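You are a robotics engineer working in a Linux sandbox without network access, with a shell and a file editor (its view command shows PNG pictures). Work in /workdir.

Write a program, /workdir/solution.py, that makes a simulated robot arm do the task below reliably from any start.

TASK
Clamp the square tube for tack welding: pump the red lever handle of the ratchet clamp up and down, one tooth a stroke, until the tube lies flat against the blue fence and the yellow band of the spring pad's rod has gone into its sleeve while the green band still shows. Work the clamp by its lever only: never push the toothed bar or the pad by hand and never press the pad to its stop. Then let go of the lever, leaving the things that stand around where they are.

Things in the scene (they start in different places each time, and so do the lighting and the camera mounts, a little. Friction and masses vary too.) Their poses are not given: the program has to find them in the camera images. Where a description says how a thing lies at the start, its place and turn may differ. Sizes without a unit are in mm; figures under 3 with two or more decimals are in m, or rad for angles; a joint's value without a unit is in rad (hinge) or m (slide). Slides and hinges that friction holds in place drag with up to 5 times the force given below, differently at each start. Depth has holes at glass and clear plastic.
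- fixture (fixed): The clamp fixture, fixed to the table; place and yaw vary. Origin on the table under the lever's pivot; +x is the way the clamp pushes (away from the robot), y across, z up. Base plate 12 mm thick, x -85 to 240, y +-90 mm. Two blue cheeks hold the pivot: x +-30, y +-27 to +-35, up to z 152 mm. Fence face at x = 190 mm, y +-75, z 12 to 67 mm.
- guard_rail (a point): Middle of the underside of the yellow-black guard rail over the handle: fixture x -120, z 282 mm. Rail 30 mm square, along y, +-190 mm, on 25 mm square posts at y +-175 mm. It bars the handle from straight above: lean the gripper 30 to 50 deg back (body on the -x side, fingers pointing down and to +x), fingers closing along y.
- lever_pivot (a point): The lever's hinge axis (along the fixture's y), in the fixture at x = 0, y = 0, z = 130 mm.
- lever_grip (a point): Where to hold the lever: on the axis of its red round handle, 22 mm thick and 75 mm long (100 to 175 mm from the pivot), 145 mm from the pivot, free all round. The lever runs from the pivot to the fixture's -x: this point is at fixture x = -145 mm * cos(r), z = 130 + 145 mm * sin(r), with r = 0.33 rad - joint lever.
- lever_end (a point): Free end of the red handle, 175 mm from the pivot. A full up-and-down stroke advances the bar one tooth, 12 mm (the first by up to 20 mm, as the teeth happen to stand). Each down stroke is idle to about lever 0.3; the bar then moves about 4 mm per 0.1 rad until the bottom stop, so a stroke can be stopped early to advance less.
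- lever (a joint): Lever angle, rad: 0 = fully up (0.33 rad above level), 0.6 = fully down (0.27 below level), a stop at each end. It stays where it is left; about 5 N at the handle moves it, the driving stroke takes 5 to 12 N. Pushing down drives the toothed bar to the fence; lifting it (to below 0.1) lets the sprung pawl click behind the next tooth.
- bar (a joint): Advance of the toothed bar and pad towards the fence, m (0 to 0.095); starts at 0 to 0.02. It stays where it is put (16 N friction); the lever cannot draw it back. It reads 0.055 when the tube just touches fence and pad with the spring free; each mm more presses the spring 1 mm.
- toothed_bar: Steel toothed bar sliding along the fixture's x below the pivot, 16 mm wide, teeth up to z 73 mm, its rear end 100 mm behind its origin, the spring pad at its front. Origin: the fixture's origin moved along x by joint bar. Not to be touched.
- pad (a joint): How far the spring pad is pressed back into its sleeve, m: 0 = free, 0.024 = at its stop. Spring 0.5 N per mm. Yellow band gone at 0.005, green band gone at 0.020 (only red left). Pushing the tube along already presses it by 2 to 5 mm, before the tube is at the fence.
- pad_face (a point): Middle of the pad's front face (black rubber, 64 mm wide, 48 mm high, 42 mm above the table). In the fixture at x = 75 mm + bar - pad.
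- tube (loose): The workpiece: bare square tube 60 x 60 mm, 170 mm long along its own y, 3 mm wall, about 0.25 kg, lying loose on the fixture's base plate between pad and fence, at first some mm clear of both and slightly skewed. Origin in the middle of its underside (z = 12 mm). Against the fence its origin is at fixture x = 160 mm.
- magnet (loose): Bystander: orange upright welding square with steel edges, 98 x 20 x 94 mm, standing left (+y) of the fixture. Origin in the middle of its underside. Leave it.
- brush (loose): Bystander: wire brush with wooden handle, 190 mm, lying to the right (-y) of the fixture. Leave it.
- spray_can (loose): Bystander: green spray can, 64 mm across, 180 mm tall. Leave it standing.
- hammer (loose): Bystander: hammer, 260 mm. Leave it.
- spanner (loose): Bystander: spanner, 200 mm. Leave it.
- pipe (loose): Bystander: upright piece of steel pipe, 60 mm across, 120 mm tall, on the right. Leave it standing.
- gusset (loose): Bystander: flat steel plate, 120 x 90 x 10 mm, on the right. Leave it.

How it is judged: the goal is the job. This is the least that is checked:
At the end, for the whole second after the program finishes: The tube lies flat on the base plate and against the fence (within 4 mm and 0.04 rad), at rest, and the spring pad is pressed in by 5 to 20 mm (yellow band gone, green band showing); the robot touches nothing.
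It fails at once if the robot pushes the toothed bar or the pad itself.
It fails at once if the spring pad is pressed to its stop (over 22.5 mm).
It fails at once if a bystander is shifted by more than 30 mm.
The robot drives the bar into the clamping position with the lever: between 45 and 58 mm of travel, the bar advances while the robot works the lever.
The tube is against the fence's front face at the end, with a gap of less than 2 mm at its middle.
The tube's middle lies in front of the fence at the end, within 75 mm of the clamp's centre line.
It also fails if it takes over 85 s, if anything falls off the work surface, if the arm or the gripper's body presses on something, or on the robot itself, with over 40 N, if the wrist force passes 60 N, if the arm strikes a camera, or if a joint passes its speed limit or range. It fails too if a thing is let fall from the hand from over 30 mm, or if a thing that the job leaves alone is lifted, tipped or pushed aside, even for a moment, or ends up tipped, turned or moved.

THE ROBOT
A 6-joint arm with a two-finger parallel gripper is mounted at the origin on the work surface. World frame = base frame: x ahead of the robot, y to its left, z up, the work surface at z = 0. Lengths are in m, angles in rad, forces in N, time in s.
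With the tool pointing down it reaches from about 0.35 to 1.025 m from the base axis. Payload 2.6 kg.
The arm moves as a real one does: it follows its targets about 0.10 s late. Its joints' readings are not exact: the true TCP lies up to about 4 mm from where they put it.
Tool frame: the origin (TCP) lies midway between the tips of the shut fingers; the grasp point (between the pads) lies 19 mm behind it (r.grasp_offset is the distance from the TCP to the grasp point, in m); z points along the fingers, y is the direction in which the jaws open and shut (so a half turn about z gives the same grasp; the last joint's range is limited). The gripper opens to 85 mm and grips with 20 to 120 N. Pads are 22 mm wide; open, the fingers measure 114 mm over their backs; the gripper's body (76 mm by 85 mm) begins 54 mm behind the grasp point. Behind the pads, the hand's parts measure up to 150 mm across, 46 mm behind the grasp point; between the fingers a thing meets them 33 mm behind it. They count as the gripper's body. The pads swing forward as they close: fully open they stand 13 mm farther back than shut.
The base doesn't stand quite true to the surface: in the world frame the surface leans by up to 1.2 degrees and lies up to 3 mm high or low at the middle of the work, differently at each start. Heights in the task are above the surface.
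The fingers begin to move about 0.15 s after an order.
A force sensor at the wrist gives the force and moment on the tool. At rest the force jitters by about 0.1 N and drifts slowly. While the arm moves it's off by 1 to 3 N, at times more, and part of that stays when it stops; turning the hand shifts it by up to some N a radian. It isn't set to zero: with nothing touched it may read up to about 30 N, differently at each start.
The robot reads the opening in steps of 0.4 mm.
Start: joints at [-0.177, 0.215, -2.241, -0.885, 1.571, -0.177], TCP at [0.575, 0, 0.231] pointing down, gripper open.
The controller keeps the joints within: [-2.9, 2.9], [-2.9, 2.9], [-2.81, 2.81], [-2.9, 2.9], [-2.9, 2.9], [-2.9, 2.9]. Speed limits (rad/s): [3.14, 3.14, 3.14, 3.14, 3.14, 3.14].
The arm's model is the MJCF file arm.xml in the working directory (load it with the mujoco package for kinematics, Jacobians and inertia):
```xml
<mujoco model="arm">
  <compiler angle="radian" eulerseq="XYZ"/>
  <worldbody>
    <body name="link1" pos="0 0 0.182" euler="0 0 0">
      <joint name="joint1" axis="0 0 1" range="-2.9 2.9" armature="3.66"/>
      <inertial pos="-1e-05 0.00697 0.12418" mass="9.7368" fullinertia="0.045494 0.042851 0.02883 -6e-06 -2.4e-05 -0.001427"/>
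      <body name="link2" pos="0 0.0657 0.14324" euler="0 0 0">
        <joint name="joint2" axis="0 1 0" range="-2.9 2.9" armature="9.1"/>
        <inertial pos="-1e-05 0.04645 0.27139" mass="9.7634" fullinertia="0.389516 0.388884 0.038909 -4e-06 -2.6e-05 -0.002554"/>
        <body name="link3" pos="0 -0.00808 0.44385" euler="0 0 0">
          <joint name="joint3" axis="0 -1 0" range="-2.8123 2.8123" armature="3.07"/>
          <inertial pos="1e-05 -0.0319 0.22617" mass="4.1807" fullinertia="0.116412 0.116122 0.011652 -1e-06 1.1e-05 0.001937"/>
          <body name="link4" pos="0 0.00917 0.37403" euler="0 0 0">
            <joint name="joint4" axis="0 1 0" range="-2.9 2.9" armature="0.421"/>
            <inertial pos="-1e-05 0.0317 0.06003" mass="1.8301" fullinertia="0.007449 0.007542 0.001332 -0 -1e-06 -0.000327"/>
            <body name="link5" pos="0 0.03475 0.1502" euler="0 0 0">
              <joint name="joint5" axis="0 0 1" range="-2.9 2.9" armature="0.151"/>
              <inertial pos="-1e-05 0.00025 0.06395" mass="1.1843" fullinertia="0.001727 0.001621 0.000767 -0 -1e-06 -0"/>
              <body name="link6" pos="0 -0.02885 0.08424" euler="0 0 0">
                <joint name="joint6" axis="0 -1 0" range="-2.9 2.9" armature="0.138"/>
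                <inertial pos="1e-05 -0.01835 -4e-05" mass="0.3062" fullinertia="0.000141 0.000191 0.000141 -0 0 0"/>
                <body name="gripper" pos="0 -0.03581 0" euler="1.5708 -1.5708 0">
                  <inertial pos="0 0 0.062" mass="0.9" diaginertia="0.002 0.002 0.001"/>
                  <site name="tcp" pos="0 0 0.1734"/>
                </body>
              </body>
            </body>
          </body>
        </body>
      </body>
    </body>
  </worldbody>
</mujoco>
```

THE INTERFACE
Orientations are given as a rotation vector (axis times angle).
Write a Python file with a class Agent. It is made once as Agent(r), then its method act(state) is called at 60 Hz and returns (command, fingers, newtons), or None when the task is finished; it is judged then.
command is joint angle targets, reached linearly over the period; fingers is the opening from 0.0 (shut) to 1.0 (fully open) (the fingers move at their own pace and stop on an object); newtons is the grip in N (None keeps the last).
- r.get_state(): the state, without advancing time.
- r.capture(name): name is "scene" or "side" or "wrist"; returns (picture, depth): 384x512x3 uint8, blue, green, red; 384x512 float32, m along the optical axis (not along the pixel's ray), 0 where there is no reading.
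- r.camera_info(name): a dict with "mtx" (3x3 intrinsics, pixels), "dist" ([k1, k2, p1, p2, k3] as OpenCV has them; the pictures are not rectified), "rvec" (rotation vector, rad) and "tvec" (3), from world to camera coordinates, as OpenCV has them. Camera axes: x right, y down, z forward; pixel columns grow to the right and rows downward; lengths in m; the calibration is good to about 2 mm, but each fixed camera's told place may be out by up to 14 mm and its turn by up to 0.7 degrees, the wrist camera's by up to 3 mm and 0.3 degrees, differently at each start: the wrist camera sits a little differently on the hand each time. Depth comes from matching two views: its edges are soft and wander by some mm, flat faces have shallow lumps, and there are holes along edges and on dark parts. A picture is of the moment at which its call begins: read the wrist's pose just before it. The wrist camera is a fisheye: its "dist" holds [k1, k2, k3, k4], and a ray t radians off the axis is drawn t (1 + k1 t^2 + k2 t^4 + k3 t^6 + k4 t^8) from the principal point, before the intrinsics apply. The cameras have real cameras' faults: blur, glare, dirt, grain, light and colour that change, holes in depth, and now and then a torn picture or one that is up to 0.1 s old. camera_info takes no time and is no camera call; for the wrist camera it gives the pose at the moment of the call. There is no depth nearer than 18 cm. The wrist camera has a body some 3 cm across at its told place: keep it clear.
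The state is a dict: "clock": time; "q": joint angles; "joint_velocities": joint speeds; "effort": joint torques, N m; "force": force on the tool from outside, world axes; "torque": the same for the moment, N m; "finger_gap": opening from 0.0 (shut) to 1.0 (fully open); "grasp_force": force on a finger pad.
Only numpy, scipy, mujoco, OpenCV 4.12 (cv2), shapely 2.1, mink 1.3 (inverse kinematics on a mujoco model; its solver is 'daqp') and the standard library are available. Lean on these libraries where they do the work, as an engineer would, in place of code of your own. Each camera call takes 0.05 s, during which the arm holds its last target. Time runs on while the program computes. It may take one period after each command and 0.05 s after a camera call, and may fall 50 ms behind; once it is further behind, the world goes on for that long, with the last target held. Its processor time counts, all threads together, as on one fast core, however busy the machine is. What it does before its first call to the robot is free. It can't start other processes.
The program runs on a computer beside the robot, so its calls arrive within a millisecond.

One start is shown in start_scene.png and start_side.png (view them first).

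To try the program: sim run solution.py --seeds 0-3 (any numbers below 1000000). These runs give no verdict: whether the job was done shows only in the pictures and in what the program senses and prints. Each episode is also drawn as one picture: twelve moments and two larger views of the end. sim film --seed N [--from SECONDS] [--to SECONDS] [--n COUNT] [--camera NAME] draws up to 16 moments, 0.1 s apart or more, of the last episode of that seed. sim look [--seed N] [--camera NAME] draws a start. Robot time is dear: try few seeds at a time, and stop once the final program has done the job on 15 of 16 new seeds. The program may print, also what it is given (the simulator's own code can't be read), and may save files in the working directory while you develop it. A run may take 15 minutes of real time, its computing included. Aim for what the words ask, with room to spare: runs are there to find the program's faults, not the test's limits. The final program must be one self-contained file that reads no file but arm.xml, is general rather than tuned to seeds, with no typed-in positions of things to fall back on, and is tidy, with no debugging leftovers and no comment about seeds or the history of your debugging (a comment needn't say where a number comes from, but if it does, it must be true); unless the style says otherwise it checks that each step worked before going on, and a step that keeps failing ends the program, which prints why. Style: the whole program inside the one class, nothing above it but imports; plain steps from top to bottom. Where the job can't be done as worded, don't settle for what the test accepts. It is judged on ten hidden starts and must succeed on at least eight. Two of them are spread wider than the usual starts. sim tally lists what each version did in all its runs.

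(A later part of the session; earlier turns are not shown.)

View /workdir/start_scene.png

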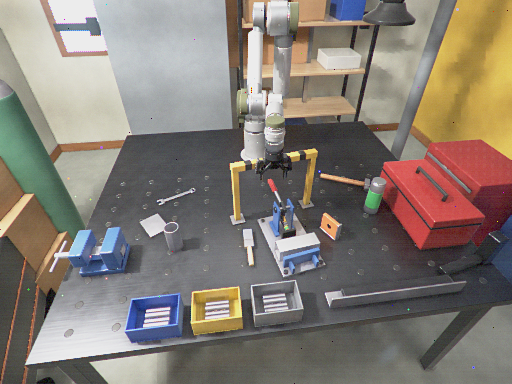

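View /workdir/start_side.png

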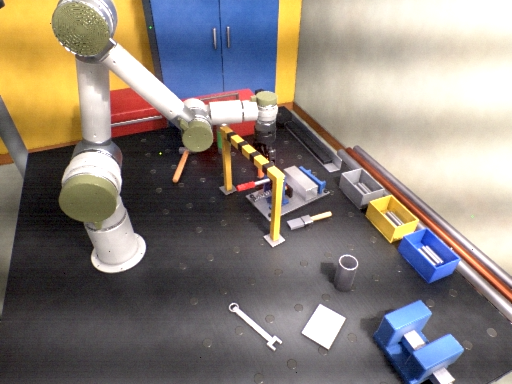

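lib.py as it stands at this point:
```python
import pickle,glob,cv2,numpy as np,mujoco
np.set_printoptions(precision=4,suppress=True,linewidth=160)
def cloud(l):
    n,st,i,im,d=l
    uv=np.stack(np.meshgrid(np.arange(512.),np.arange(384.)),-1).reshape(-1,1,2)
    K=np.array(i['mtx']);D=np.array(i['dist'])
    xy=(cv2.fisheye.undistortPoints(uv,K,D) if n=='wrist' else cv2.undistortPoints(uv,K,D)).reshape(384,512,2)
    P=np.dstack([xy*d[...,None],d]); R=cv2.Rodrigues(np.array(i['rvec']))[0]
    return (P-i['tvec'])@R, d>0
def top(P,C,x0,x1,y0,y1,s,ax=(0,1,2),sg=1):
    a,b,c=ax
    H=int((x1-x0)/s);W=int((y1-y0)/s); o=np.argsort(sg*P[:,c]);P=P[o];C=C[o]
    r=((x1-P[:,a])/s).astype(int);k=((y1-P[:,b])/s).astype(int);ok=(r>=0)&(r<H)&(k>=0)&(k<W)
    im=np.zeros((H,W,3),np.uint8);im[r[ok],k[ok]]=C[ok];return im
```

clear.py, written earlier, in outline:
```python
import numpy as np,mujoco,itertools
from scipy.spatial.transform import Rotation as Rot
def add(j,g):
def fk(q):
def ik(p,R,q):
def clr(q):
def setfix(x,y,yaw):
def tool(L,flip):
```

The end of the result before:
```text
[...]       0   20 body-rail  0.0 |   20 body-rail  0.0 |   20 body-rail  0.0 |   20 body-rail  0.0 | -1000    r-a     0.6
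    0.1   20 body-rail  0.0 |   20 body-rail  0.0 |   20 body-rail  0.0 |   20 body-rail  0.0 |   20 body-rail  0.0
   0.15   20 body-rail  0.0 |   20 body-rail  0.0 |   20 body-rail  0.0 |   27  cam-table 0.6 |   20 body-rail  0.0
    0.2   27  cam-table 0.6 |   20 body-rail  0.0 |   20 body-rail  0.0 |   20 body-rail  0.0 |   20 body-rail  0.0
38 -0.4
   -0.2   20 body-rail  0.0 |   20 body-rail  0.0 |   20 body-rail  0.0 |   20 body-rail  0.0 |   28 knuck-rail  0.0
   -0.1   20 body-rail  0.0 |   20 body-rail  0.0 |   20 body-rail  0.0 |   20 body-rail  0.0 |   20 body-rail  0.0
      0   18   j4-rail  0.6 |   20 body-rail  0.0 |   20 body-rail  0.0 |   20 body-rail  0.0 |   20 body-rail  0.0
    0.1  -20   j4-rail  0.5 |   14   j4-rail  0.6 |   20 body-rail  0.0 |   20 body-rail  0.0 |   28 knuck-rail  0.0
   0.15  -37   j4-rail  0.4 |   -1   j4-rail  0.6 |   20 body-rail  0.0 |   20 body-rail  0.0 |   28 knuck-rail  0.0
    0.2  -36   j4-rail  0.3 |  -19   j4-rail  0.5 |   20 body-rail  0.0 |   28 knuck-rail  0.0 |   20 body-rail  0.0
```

```bash
cd /workdir; cat > per.py <<'E'
from lib import *
import time
from scipy.spatial.transform import Rotation as Rot
from scipy.optimize import least_squares
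def table(P):
    P=P[abs(P[:,2])<.04][::7]; A=np.c_[P[:,:2],np.ones(len(P))]; keep=np.ones(len(P),bool)
    for tol in (.012,.008,.005,.004,.003,.003):
        c=np.linalg.lstsq(A[keep],P[keep,2],rcond=None)[0]; keep=abs(A@c-P[:,2])<tol
    T=np.eye(4);T[:3,:3]=Rot.align_vectors([[-c[0],-c[1],1]],[[0,0,1]])[0].as_matrix();T[2,3]=c[2];return T
def inv(T,P): return (P-T[:3,3])@T[:3,:3]
def coarse(P):
    s=.004;o=np.array([.2,-.5]);n=250
    ij=((P[:,:2]-o)/s).astype(int);ok=((ij>=0)&(ij<n)).all(1);ij=ij[ok];z=P[ok,2]
    layers=[(.006,.018,[(-.085,.1,-.09,-.04),(-.085,.1,.04,.09)]),(.14,.16,[(-.03,.03,-.037,-.025),(-.03,.03,.025,.037)]),(.06,.08,[(.13,.17,-.07,.07)]),(.1,.2,[(-.17,-.03,-.008,.008)]),(-.006,.006,[(-.085,.1,-.11,-.095),(-.085,.1,.095,.11),(-.11,-.09,-.09,.09)])]
    maps=[]
    for a,b,_ in layers:
        M=np.zeros((n,n),np.float32);k=(z>a)&(z<b);M[ij[k,0],ij[k,1]]=1;maps.append(M)
    g=np.arange(-50,51)*s;X,Y=np.meshgrid(g,g,indexing='ij');best=(0,)
    for yaw in np.arange(-.8,.81,.04):
        u=X*np.cos(yaw)+Y*np.sin(yaw);v=Y*np.cos(yaw)-X*np.sin(yaw);S=0
        for M,(a,b,rs) in zip(maps,layers):
            K=sum((u>r[0])&(u<r[1])&(v>r[2])&(v<r[3]) for r in rs).astype(np.float32);S=S+cv2.filter2D(M,-1,K/K.sum(),borderType=0)
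        i=np.unravel_index(S.argmax(),S.shape)
        if S[i]>best[0]:best=(S[i]/1,*(o+(np.array(i)+.5)*s),yaw)
    return best
def planar(x,y,yaw):
    T=np.eye(4);T[:3,:3]=Rot.from_euler('z',yaw).as_matrix();T[:2,3]=x,y;return T
if __name__=='__main__':
  rows=[]
  for f in sorted(glob.glob('data/p*.pk')):
    L=pickle.load(open(f,'rb'));P,ok=cloud(L[5]);P=P[ok];C=L[5][3][ok]
    t=time.time();T=table(P);b=coarse(inv(T,P));print(np.array(b),T[:3,2],T[2,3],time.time()-t)
    Q=inv(T@planar(*b[1:]),P);k=Q[:,2]<.25
    Z=cv2.applyColorMap(np.uint8(np.clip(Q[:,2]/.2+.1,0,1)*255),cv2.COLORMAP_TURBO)[:,0]
    k2=abs(Q[:,1])<.008
    rows.append(np.vstack([top(Q[k],Z[k],-.2,.25,-.1,.1,.0015),top(Q[k],C[k],-.2,.25,-.1,.1,.0015),top(Q[k2],Z[k2],-.2,.25,0,.2,.0015,(0,2,1))]))
  cv2.imwrite('a.png',cv2.resize(np.hstack(rows),None,fx=1.6,fy=1.6,interpolation=0))
E
python per.py
```

View /workdir/a.png

```text
[ 4.3003  0.586  -0.146   0.24  ] [ 0.0124 -0.0025  0.9999] 0.008080887746770342 0.7670814990997314
[ 4.4742  0.594   0.038  -0.28  ] [-0.0041 -0.0176  0.9998] 0.006196020552808964 1.0214123725891113
[4.2905 0.598  0.05   0.08  ] [-0.0241 -0.0098  0.9997] -0.011953510363679632 1.0234875679016113
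[ 4.1275  0.626  -0.022  -0.28  ] [-0.0092 -0.0135  0.9999] -0.004607206835014845 1.0105092525482178
[ 4.3568  0.602   0.03   -0.16  ] [-0.0055 -0.0189  0.9998] -0.0006081567503103607 1.0146868228912354
[ 4.5171  0.606   0.062  -0.04  ] [0.008 0.    1.   ] 0.007659255401250416 0.9846882820129395
```

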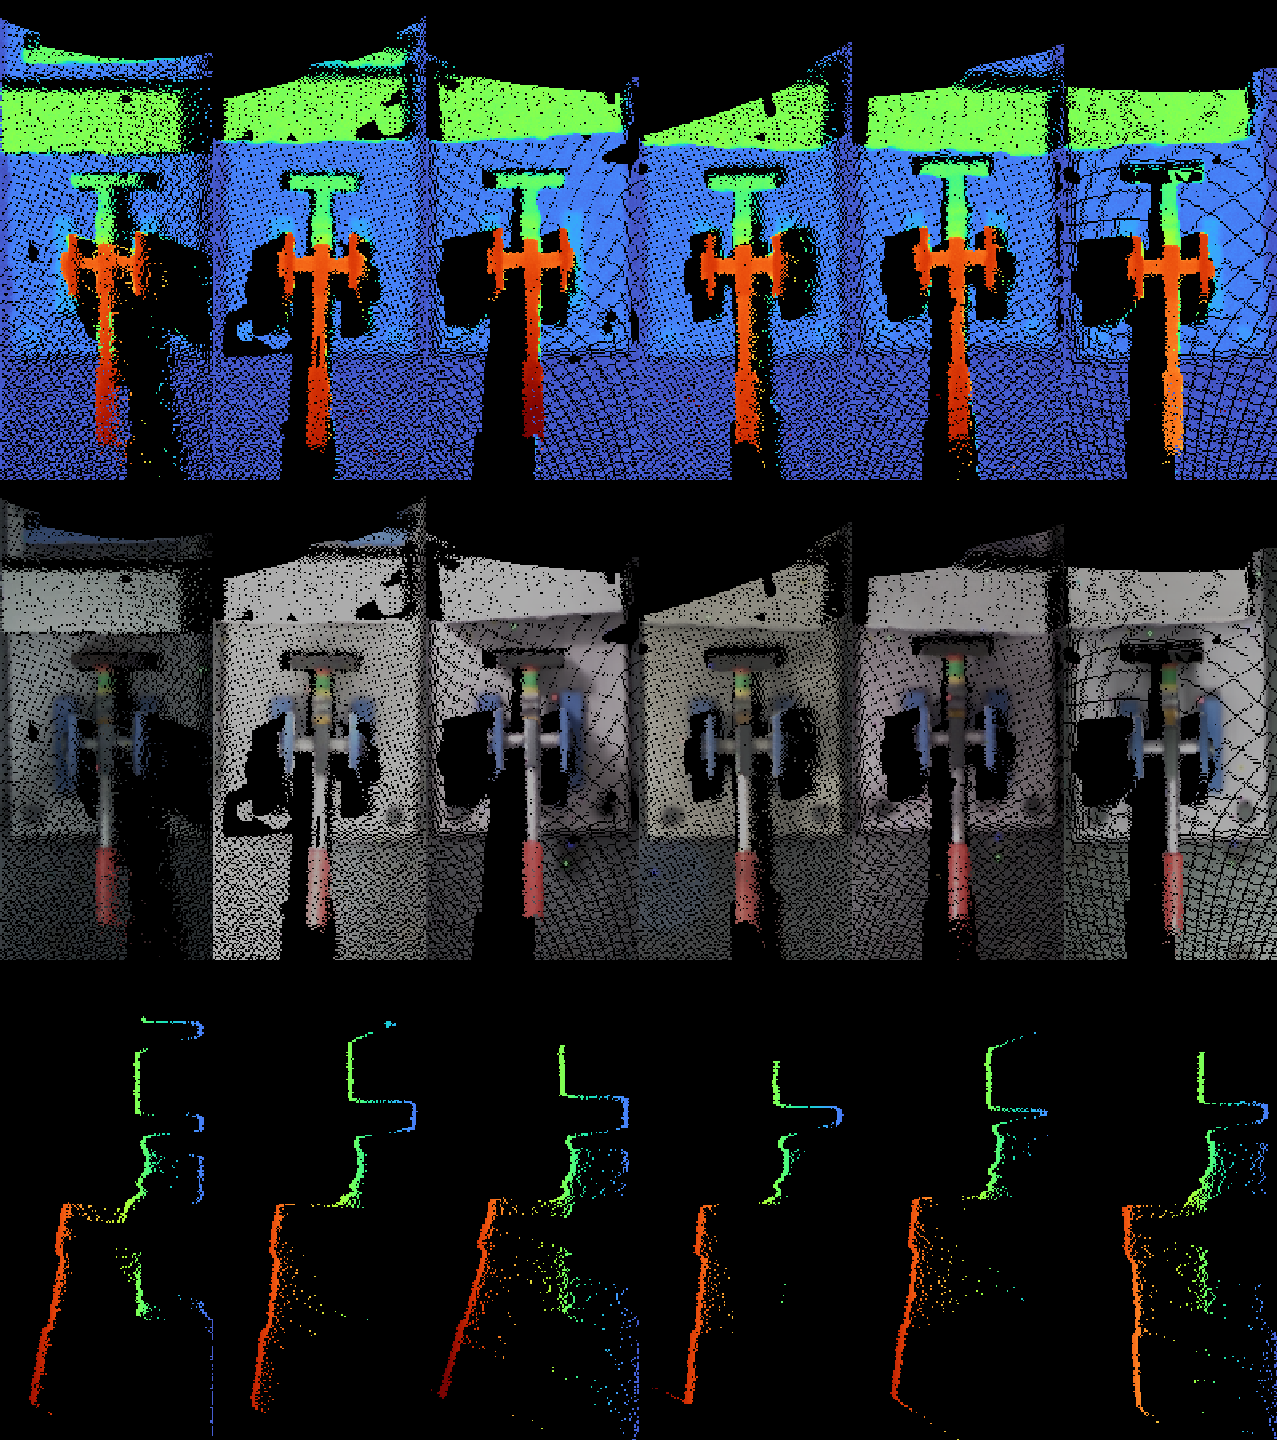

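```bash
cd /workdir; cat > c3.py <<'E'
from clear import *
def g2(F,lev,roll,back=0,up=0,L0=np.radians(36)):
    r=.33-lev;R=Rot.from_euler('y',r).as_matrix()@Rot.from_euler('x',roll).as_matrix()@tool(L0+.33,1);p=np.array([-.15*np.cos(r),0,.13+up+.15*np.sin(r)])+R[:,2]*(.0187-back);return F[0]+F[1]@p,F[1]@R
res={k:[] for k in ('flip','down','in','pump')};mx=0;q5=0
for f in itertools.product((.54,.6,.68),(-.22,-.1,0,.1,.22),(-.5,-.25,0,.25,.5)):
    F=setfix(*f);sk=f[2]-np.arctan2(f[1],f[0]);roll=-np.clip(.8*(sk-np.clip(sk,-.3,.3)),-.4,.4)
    qa=ik(F[0]+F[1]@[0,0,.42],F[1]@tool(0,0),[-.18,0,-2,-.35,1.57,-.18])
    for lev in (0,.3,.55):
        up=.42-(.13+.15*np.sin(.33-lev))-.05
        qb=ik(*g2(F,lev,roll,.07,up),QB)
        res['flip']+=[(clr(qa+(qb-qa)*t),f,lev,t) for t in np.linspace(0,1,21)];mx=max(mx,abs(qb-qa).max())
        q=qb
        for t in np.linspace(1,0,9):q=ik(*g2(F,lev,roll,.07,up*t),q);res['down'].append((clr(q),f,lev,t))
        for t in np.linspace(1,0,4):q=ik(*g2(F,lev,roll,.07*t),q);res['in'].append((clr(q),f,lev,t))
    for t in np.linspace(.6,0,7):q=ik(*g2(F,t,roll),q);res['pump'].append((clr(q),f,t));q5=max(q5,abs(q[4]+1.57))
for k,v in res.items():
    v.sort(key=lambda a:a[0][0]);print(k);[print('  ',a) for a in v[:8]]
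print(mx,q5)
E
python c3.py | sed 's/np.float64//g'
```

```text
flip
   ((-1, 'range', array([-0.913,  0.813, -0.622,  2.886, -2.165, -1.547])), (0.68, -0.22, 0.5), 0, (1.0))
   ((-0.101, ('body', 'rail')), (0.6, 0.22, -0.5), 0, (0.65))
   ((-0.008, ('j6', 'rail')), (0.54, -0.22, 0.5), 0.55, (0.4))
   ((-0.005, ('j6', 'rail')), (0.54, -0.1, 0.5), 0.55, (0.4))
   ((-0.002, ('j6', 'rail')), (0.54, 0, 0.5), 0.55, (0.4))
   ((0.006, ('j6', 'rail')), (0.54, -0.22, 0.5), 0.55, (0.45))
   ((0.011, ('j6', 'rail')), (0.54, -0.1, 0.25), 0.55, (0.4))
   ((0.014, ('knuck', 'rail')), (0.54, 0.22, -0.5), 0.55, (0.4))
down
   ((-1, 'range', array([-0.913,  0.813, -0.622,  2.886, -2.165, -1.547])), (0.68, -0.22, 0.5), 0, (1.0))
   ((-0.074, ('j6', 'sh')), (0.54, 0, 0), 0.55, (0.375))
   ((-0.063, ('j6', 'sh')), (0.54, 0, 0), 0.55, (0.25))
   ((-0.062, ('j6', 'sh')), (0.54, 0, 0), 0.55, (0.5))
   ((-0.058, ('j6', 'sh')), (0.54, -0.1, -0.25), 0.55, (0.375))
   ((-0.054, ('j6', 'sh')), (0.54, -0.1, -0.25), 0.55, (0.5))
   ((-0.049, ('j6', 'sh')), (0.54, 0.1, 0.25), 0.55, (0.375))
   ((-0.047, ('j6', 'sh')), (0.54, -0.1, -0.25), 0.55, (0.25))
in
   ((-0.029, ('j6', 'sh')), (0.54, 0, 0), 0.3, (1.0))
   ((-0.016, ('j6', 'sh')), (0.54, -0.1, -0.25), 0.3, (1.0))
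   ((-0.016, ('j6', 'neck')), (0.54, 0, 0), 0.55, (1.0))
   ((-0.011, ('j6', 'sh')), (0.54, 0.1, 0.25), 0.3, (1.0))
   ((-0.005, ('j6', 'sh')), (0.54, 0, 0), 0.3, (0.6666666666666667))
   ((-0.004, ('j6', 'neck')), (0.54, -0.1, -0.25), 0.55, (1.0))
   ((-0.004, ('j6', 'neck')), (0.54, 0.1, 0.25), 0.55, (1.0))
   ((0.003, ('j6', 'base')), (0.54, 0, 0), 0.55, (0.6666666666666667))
pump
   ((0.017, ('body', 'rail')), (0.54, -0.22, 0.5), (0.0))
   ((0.017, ('body', 'rail')), (0.54, 0.22, -0.5), (0.0))
   ((0.017, ('body', 'rail')), (0.6, -0.22, 0.5), (0.0))
   ((0.017, ('body', 'rail')), (0.6, 0.22, -0.5), (0.0))
   ((0.017, ('body', 'rail')), (0.68, -0.22, 0.5), (0.0))
   ((0.017, ('body', 'rail')), (0.68, 0.22, -0.5), (0.0))
   ((0.019, ('body', 'rail')), (0.54, -0.22, 0.25), (0.0))
   ((0.019, ('body', 'rail')), (0.54, -0.1, 0.5), (0.0))
4.36693249010821 1.273604876897924
```

```bash
cd /workdir; cat > c3.py <<'E'
from clear import *
from scipy.spatial.transform import Slerp
def g2(F,lev,roll,L0=np.radians(36)):
    r=.33-lev;R=Rot.from_euler('y',r).as_matrix()@Rot.from_euler('x',roll).as_matrix()@tool(L0+.33,1);p=np.array([-.15*np.cos(r),0,.13+.15*np.sin(r)])+R[:,2]*(.0187);return F[0]+F[1]@p,F[1]@R
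def line(a,b,q,k,tag):
    S=Slerp([0,1],Rot.from_matrix([a[1],b[1]]))
    for t in np.linspace(0,1,9):q=ik(a[0]+t*(b[0]-a[0]),S(t).as_matrix(),q);res[k].append((clr(q),tag,t))
    return q
res={k:[] for k in ('flip','down','in','pump')};mx=0;q5=0
for f in itertools.product((.55,.6,.67),(-.21,-.1,0,.1,.21),(-.5,-.25,0,.25,.5)):
    F=setfix(*f);sk=f[2]-np.arctan2(f[1],f[0]);roll=-np.clip(.8*(sk-np.clip(sk,-.3,.3)),-.35,.35)
    qa=ik(F[0]+F[1]@[0,0,.40],F[1]@tool(0,0),[-.18,0,-2,-.35,1.57,-.18])
    R=g2(F,0,roll)[1];W1=(F[0]+F[1]@[-.185,0,.36],R);W2=(F[0]+F[1]@[-.18,0,.235],R)
    qb=ik(*W1,QB);mid=(qa+qb)/2;via=mid.copy();via[1:3]=0.05,-1.3;via[3]=(mid[1]-mid[2]+mid[3])-1.35
    res['flip']+=[(clr(qa+(qb-qa)*t+4*t*(1-t)*(via-mid)),f,t) for t in np.linspace(0,1,41)];mx=max(mx,abs(qb-qa).max())
    q2=line(W1,W2,qb,'down',f)
    for lev in (0,.3,.55):q=line(W2,g2(F,lev,roll),q2,'in',(f,lev))
    for t in np.linspace(.6,0,7):q=ik(*g2(F,t,roll),q);res['pump'].append((clr(q),f,t));q5=max(q5,abs(q[4]+1.57))
for k,v in res.items():
    v.sort(key=lambda a:a[0][0]);print(k);seen={}
    for a in v:
        key=str(a[0][1]);seen[key]=seen.get(key,0)+1
        if seen[key]<3 and a[0][0]<.05:print('  ',a)
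print(mx,q5)
E
python c3.py | sed 's/np.float64//g'
```

```text
flip
   ((0.017, ('j6', 'fore')), (0.67, -0.21, 0.5), (1.0))
   ((0.021, ('j6', 'fore')), (0.67, -0.21, 0.5), (0.9750000000000001))
down
   ((0.017, ('j6', 'fore')), (0.67, -0.21, 0.5), (0.0))
   ((0.022, ('j6', 'fore')), (0.67, -0.21, 0.5), (0.125))
   ((0.036, ('f2', 'rail')), (0.55, -0.21, 0.5), (0.875))
   ((0.036, ('f2', 'rail')), (0.55, -0.1, 0.5), (0.875))
   ((0.036, ('f1', 'rail')), (0.55, 0.1, -0.5), (0.875))
   ((0.036, ('f1', 'rail')), (0.55, 0.21, -0.5), (0.75))
in
   ((-0.07, ('knuck', 'rail')), ((0.67, -0.1, 0.5), 0.55), (0.5))
   ((0.017, ('body', 'rail')), ((0.55, -0.21, 0.5), 0), (0.75))
   ((0.017, ('body', 'rail')), ((0.55, 0.21, -0.5), 0), (0.75))
   ((0.018, ('j4', 'rail')), ((0.55, 0.21, -0.5), 0.55), (1.0))
   ((0.021, ('j4', 'rail')), ((0.6, 0.21, -0.5), 0.55), (1.0))
   ((0.026, ('knuck', 'rail')), ((0.55, -0.21, 0.5), 0), (0.5))
   ((0.03, ('j6', 'sh')), ((0.55, 0, 0), 0.55), (0.5))
   ((0.03, ('j6', 'sh')), ((0.55, 0, 0), 0.55), (0.625))
   ((0.038, ('f2', 'rail')), ((0.55, -0.21, 0.5), 0), (0.0))
   ((0.038, ('f2', 'rail')), ((0.55, -0.21, 0.5), 0), (0.125))
   ((0.038, ('f1', 'rail')), ((0.55, 0.21, -0.5), 0), (0.0))
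   ((0.038, ('f1', 'rail')), ((0.55, 0.21, -0.5), 0), (0.125))
   ((0.048, ('cam', 'table')), ((0.55, 0.1, -0.25), 0.55), (1.0))
   ((0.048, ('cam', 'table')), ((0.55, 0.21, 0), 0.55), (1.0))
pump
   ((0.018, ('body', 'rail')), (0.55, -0.21, 0.5), (0.0))
   ((0.018, ('body', 'rail')), (0.55, 0.21, -0.5), (0.0))
   ((0.019, ('j4', 'rail')), (0.55, 0.21, -0.5), (0.5))
   ((0.02, ('j4', 'rail')), (0.55, 0.21, -0.5), (0.6))
   ((0.028, ('knuck', 'rail')), (0.6, 0.21, -0.5), (0.0))
   ((0.033, ('cam', 'table')), (0.55, 0, -0.5), (0.6))
   ((0.033, ('cam', 'table')), (0.55, 0.1, -0.25), (0.6))
   ((0.042, ('knuck', 'rail')), (0.55, 0.1, -0.25), (0.0))
3.808074843422691 1.2624627902313093
```

```bash
cd /workdir; cat > probe2.py <<'E'
import sys; sys.path.insert(0,'/workdir')
import numpy as np, mujoco, pickle, os, time
from scipy.spatial.transform import Rotation as Rot, Slerp
import per, lib
def tool(L,flip):
    z=np.array([np.sin(L),0,-np.cos(L)]);y=np.array([0,1. if flip else -1,0]);return np.c_[np.cross(y,z),y,z]
class Agent:
    def __init__(s, r):
        s.r=r; s.m=mujoco.MjModel.from_xml_path('arm.xml'); s.d=mujoco.MjData(s.m); s.g=s.run(); s.log=[]; s.tr=[]
    def fk(s,q):
        s.d.qpos[:]=q; mujoco.mj_kinematics(s.m,s.d); mujoco.mj_comPos(s.m,s.d)
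        return s.d.site_xpos[0].copy(), s.d.site_xmat[0].reshape(3,3).copy()
    def ik(s,p,R,q):
        q=np.array(q,float); J=np.zeros((6,6))
        for i in range(60):
            a,B=s.fk(q); e=np.r_[p-a,Rot.from_matrix(R@B.T).as_rotvec()]
            if np.linalg.norm(e)<1e-6: break
            mujoco.mj_jacSite(s.m,s.d,J[:3],J[3:],0); v=np.linalg.solve(J,e); q+=v/max(1,abs(v).max()/.2)
        return q
    def snap(s,n='wrist'):
        for t in range(24): yield s.q,1.,None
        st=s.r.get_state(); i=s.r.camera_info(n); im,d=s.r.capture(n); s.log.append((n,st,i,im,d))
        print('track',np.round(st['q']-s.q,4),st['force'].round(1))
    def line(s,p,R,T):
        a,A=s.fk(s.q);S=Slerp([0,1],Rot.from_matrix([A,R]))
        for t in np.linspace(0,1,int(T*60)):
            u=t*t*(3-2*t);s.q=s.ik(a+(p-a)*u,S(u).as_matrix(),s.q);yield s.q,1.,None
    def run(s):
        s.q=np.array(s.r.get_state()['q']); p,R=s.fk(s.q)
        yield from s.line(p+[0,0,.17],tool(.12,0),1.); yield from s.snap()
        P,ok=lib.cloud(s.log[-1]);P=P[ok];T=per.table(P);b=per.coarse(per.inv(T,P));T=T@per.planar(*b[1:]);s.T=T;print(b)
        Q=per.inv(T,P);k=(abs(Q[:,1])<.01)&(Q[:,0]<-.1)&(Q[:,0]>-.15)&(Q[:,2]>.08)&(Q[:,2]<.21);lev=.33-np.median(np.arctan2(Q[k,2]-.141,-Q[k,0]));print(lev)
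        W=lambda p,R:(T[:3,3]+T[:3,:3]@p,T[:3,:3]@R)
        yield from s.line(*W([0,0,.33],tool(.09,0)),1.2); yield from s.snap()
        yield from s.line(*W([.07,0,.21],tool(.17,0)),1.); yield from s.snap()
        yield from s.line(*W([0,0,.40],tool(0,0)),1.)
        sk=b[3]-np.arctan2(b[2],b[1]);roll=-np.clip(.8*(sk-np.clip(sk,-.3,.3)),-.35,.35)
        def g2(lev,back=0):
            r=.33-lev;R=Rot.from_euler('y',r).as_matrix()@Rot.from_euler('x',roll).as_matrix()@tool(np.radians(36)+.33,1);return np.array([-.15*np.cos(r),0,.13+.15*np.sin(r)])+R[:,2]*(.0187-back),R
        R=g2(0)[1];qa=s.q;qb=s.ik(*W([-.185,0,.36],R),[-.2,0,-2.1,1.9,-1.57,0]);mid=(qa+qb)/2;via=mid.copy();via[1:3]=0.05,-1.3;via[3]=(mid[1]-mid[2]+mid[3])-1.35
        for t in np.linspace(0,1,200):
            t=t*t*(3-2*t);s.q=qa+(qb-qa)*t+4*t*(1-t)*(via-mid);yield s.q,1.,None
        yield from s.line(*W([-.18,0,.235],R),1.); yield from s.snap()
        yield from s.line(*W(*g2(lev,.015)),1.5); yield from s.snap()
        k=len(os.listdir('data')); pickle.dump((s.log,s.tr,T),open(f'data/q{k}_{os.getpid()}.pk','wb')); print(k)
    def act(s,st):
        c=next(s.g,None); s.tr.append((st,c)); return c
E
sim run probe2.py --seeds 0-2
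```

```text
seed 0: ran (13.99 s, 0.41 s of it while the program computed)
  peaks (forces smoothed over 0.04 s; joint_speed as a share of its limit): {'wrist_N': 1.48, 'joint_speed': 0.46}
  printed:
    track [ 0.0001 -0.0021 -0.0012  0.0005 -0.0003  0.0003] [  4.6   8.9 -14.5]
    (np.float32(4.5140524), np.float64(0.5940000000000001), np.float64(0.038000000000000034), np.float64(-0.2799999999999996))
    0.20747050585715565
    track [-0.0001  0.0006  0.0004  0.0003  0.0004 -0.0001] [  5.2   8.3 -14.2]
    track [ 0.0008  0.0021 -0.0007 -0.0005  0.0001  0.0008] [  5.4   8.4 -14.6]
    track [-0.      0.0005  0.0006  0.0003 -0.001  -0.0001] [  2.9   3.2 -14.7]
    track [ 0.     -0.0001  0.0002  0.0001 -0.0001  0.0003] [  2.7   3.3 -14.7]
    6
seed 1: ran (14.34 s, 0.76 s of it while the program computed)
  peaks (forces smoothed over 0.04 s; joint_speed as a share of its limit): {'wrist_N': 1.78, 'joint_speed': 0.53}
  printed:
    track [ 0.0001 -0.0021 -0.0012  0.0005 -0.0003  0.0003] [ 1.2 -8.1 -3.1]
    (np.float32(4.1886506), np.float64(0.5860000000000001), np.float64(-0.14600000000000002), np.float64(0.2800000000000009))
    0.14724846913657164
    track [-0.0006  0.0013  0.      0.0005  0.0001 -0.0001] [ 1.6 -7.4 -4.2]
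    track [-0.0003  0.0009  0.0025 -0.0006  0.     -0.0007] [ 1.6 -7.2 -3.5]
    track [-0.0001  0.0003  0.0005  0.0004 -0.001  -0.0005] [-1.8 -5.6 -4.9]
    track [-0.      0.      0.0001  0.     -0.      0.    ] [-2.2 -5.4 -4.8]
    7
seed 2: ran (13.97 s, 0.39 s of it while the program computed)
  peaks (forces smoothed over 0.04 s; joint_speed as a share of its limit): {'wrist_N': 1.55, 'joint_speed': 0.46}
  printed:
    track [ 0.0001 -0.0021 -0.0012  0.0005 -0.0003  0.0003] [ -0.1  -3.1 -12.2]
    (np.float32(4.473926), np.float64(0.63), np.float64(-0.021999999999999964), np.float64(-0.2799999999999996))
    0.25779702778792074
    track [-0.      0.0004  0.0003 -0.0002  0.0002  0.    ] [ -0.2  -3.6 -11.9]
    track [ 0.      0.0017  0.0007 -0.0006 -0.0001  0.0019] [ -0.2  -3.6 -12. ]
    track [-0.      0.0004  0.0006  0.0003 -0.0018 -0.0001] [ -1.3  -2.4 -12.9]
    track [ 0.0001 -0.0003  0.0003  0.0001 -0.      0.0006] [ -1.4  -2.7 -12.8]
    8
seed 0 drawn, picture: /workdir/pics/film_9_0.png
seed 1 drawn, picture: /workdir/pics/film_9_1.png
seed 2 drawn, picture: /workdir/pics/film_9_2.png
3 run
```

```bash
cd /workdir; cat > v3.py <<'E'
from lib import *
rows=[];r2=[]
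for f in sorted(glob.glob('data/q*.pk')):
    L,tr,T=pickle.load(open(f,'rb'))
    rows.append(np.hstack([l[3] for l in L[1:]]))
    r2.append(np.hstack([cv2.applyColorMap(np.uint8(np.clip(l[4]/.5,0,1)*255),cv2.COLORMAP_TURBO) for l in L[1:]]))
    import clear
    for l in L:
        p,R=clear.fk(l[1]['q']);C=cv2.Rodrigues(np.array(l[2]['rvec']))[0];print(R.T@(-C.T@l[2]['tvec']-p),cv2.Rodrigues(R.T@C.T)[0].ravel())
cv2.imwrite('a.png',np.vstack(rows));cv2.imwrite('b.png',np.vstack(r2))
E
python v3.py
```

View /workdir/a.png

View /workdir/b.png

View /workdir/pics/film_9_1.png

```text
[ 0.08  -0.008 -0.142] [-0.249 -0.248  1.556]
[ 0.08  -0.008 -0.142] [-0.249 -0.248  1.556]
[ 0.08  -0.008 -0.142] [-0.249 -0.248  1.556]
[ 0.08  -0.008 -0.142] [-0.249 -0.248  1.556]
[ 0.08  -0.008 -0.142] [-0.249 -0.248  1.556]
[ 0.08  -0.008 -0.142] [-0.249 -0.248  1.556]
[ 0.08  -0.008 -0.142] [-0.249 -0.248  1.556]
[ 0.08  -0.008 -0.142] [-0.249 -0.248  1.556]
[ 0.08  -0.008 -0.142] [-0.249 -0.248  1.556]
[ 0.08  -0.008 -0.142] [-0.249 -0.248  1.556]
[ 0.08  -0.008 -0.142] [-0.249 -0.248  1.556]
[ 0.08  -0.008 -0.142] [-0.249 -0.248  1.556]
[ 0.08  -0.008 -0.142] [-0.249 -0.248  1.556]
[ 0.08  -0.008 -0.142] [-0.249 -0.248  1.556]
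[ 0.08  -0.008 -0.142] [-0.249 -0.248  1.556]
```

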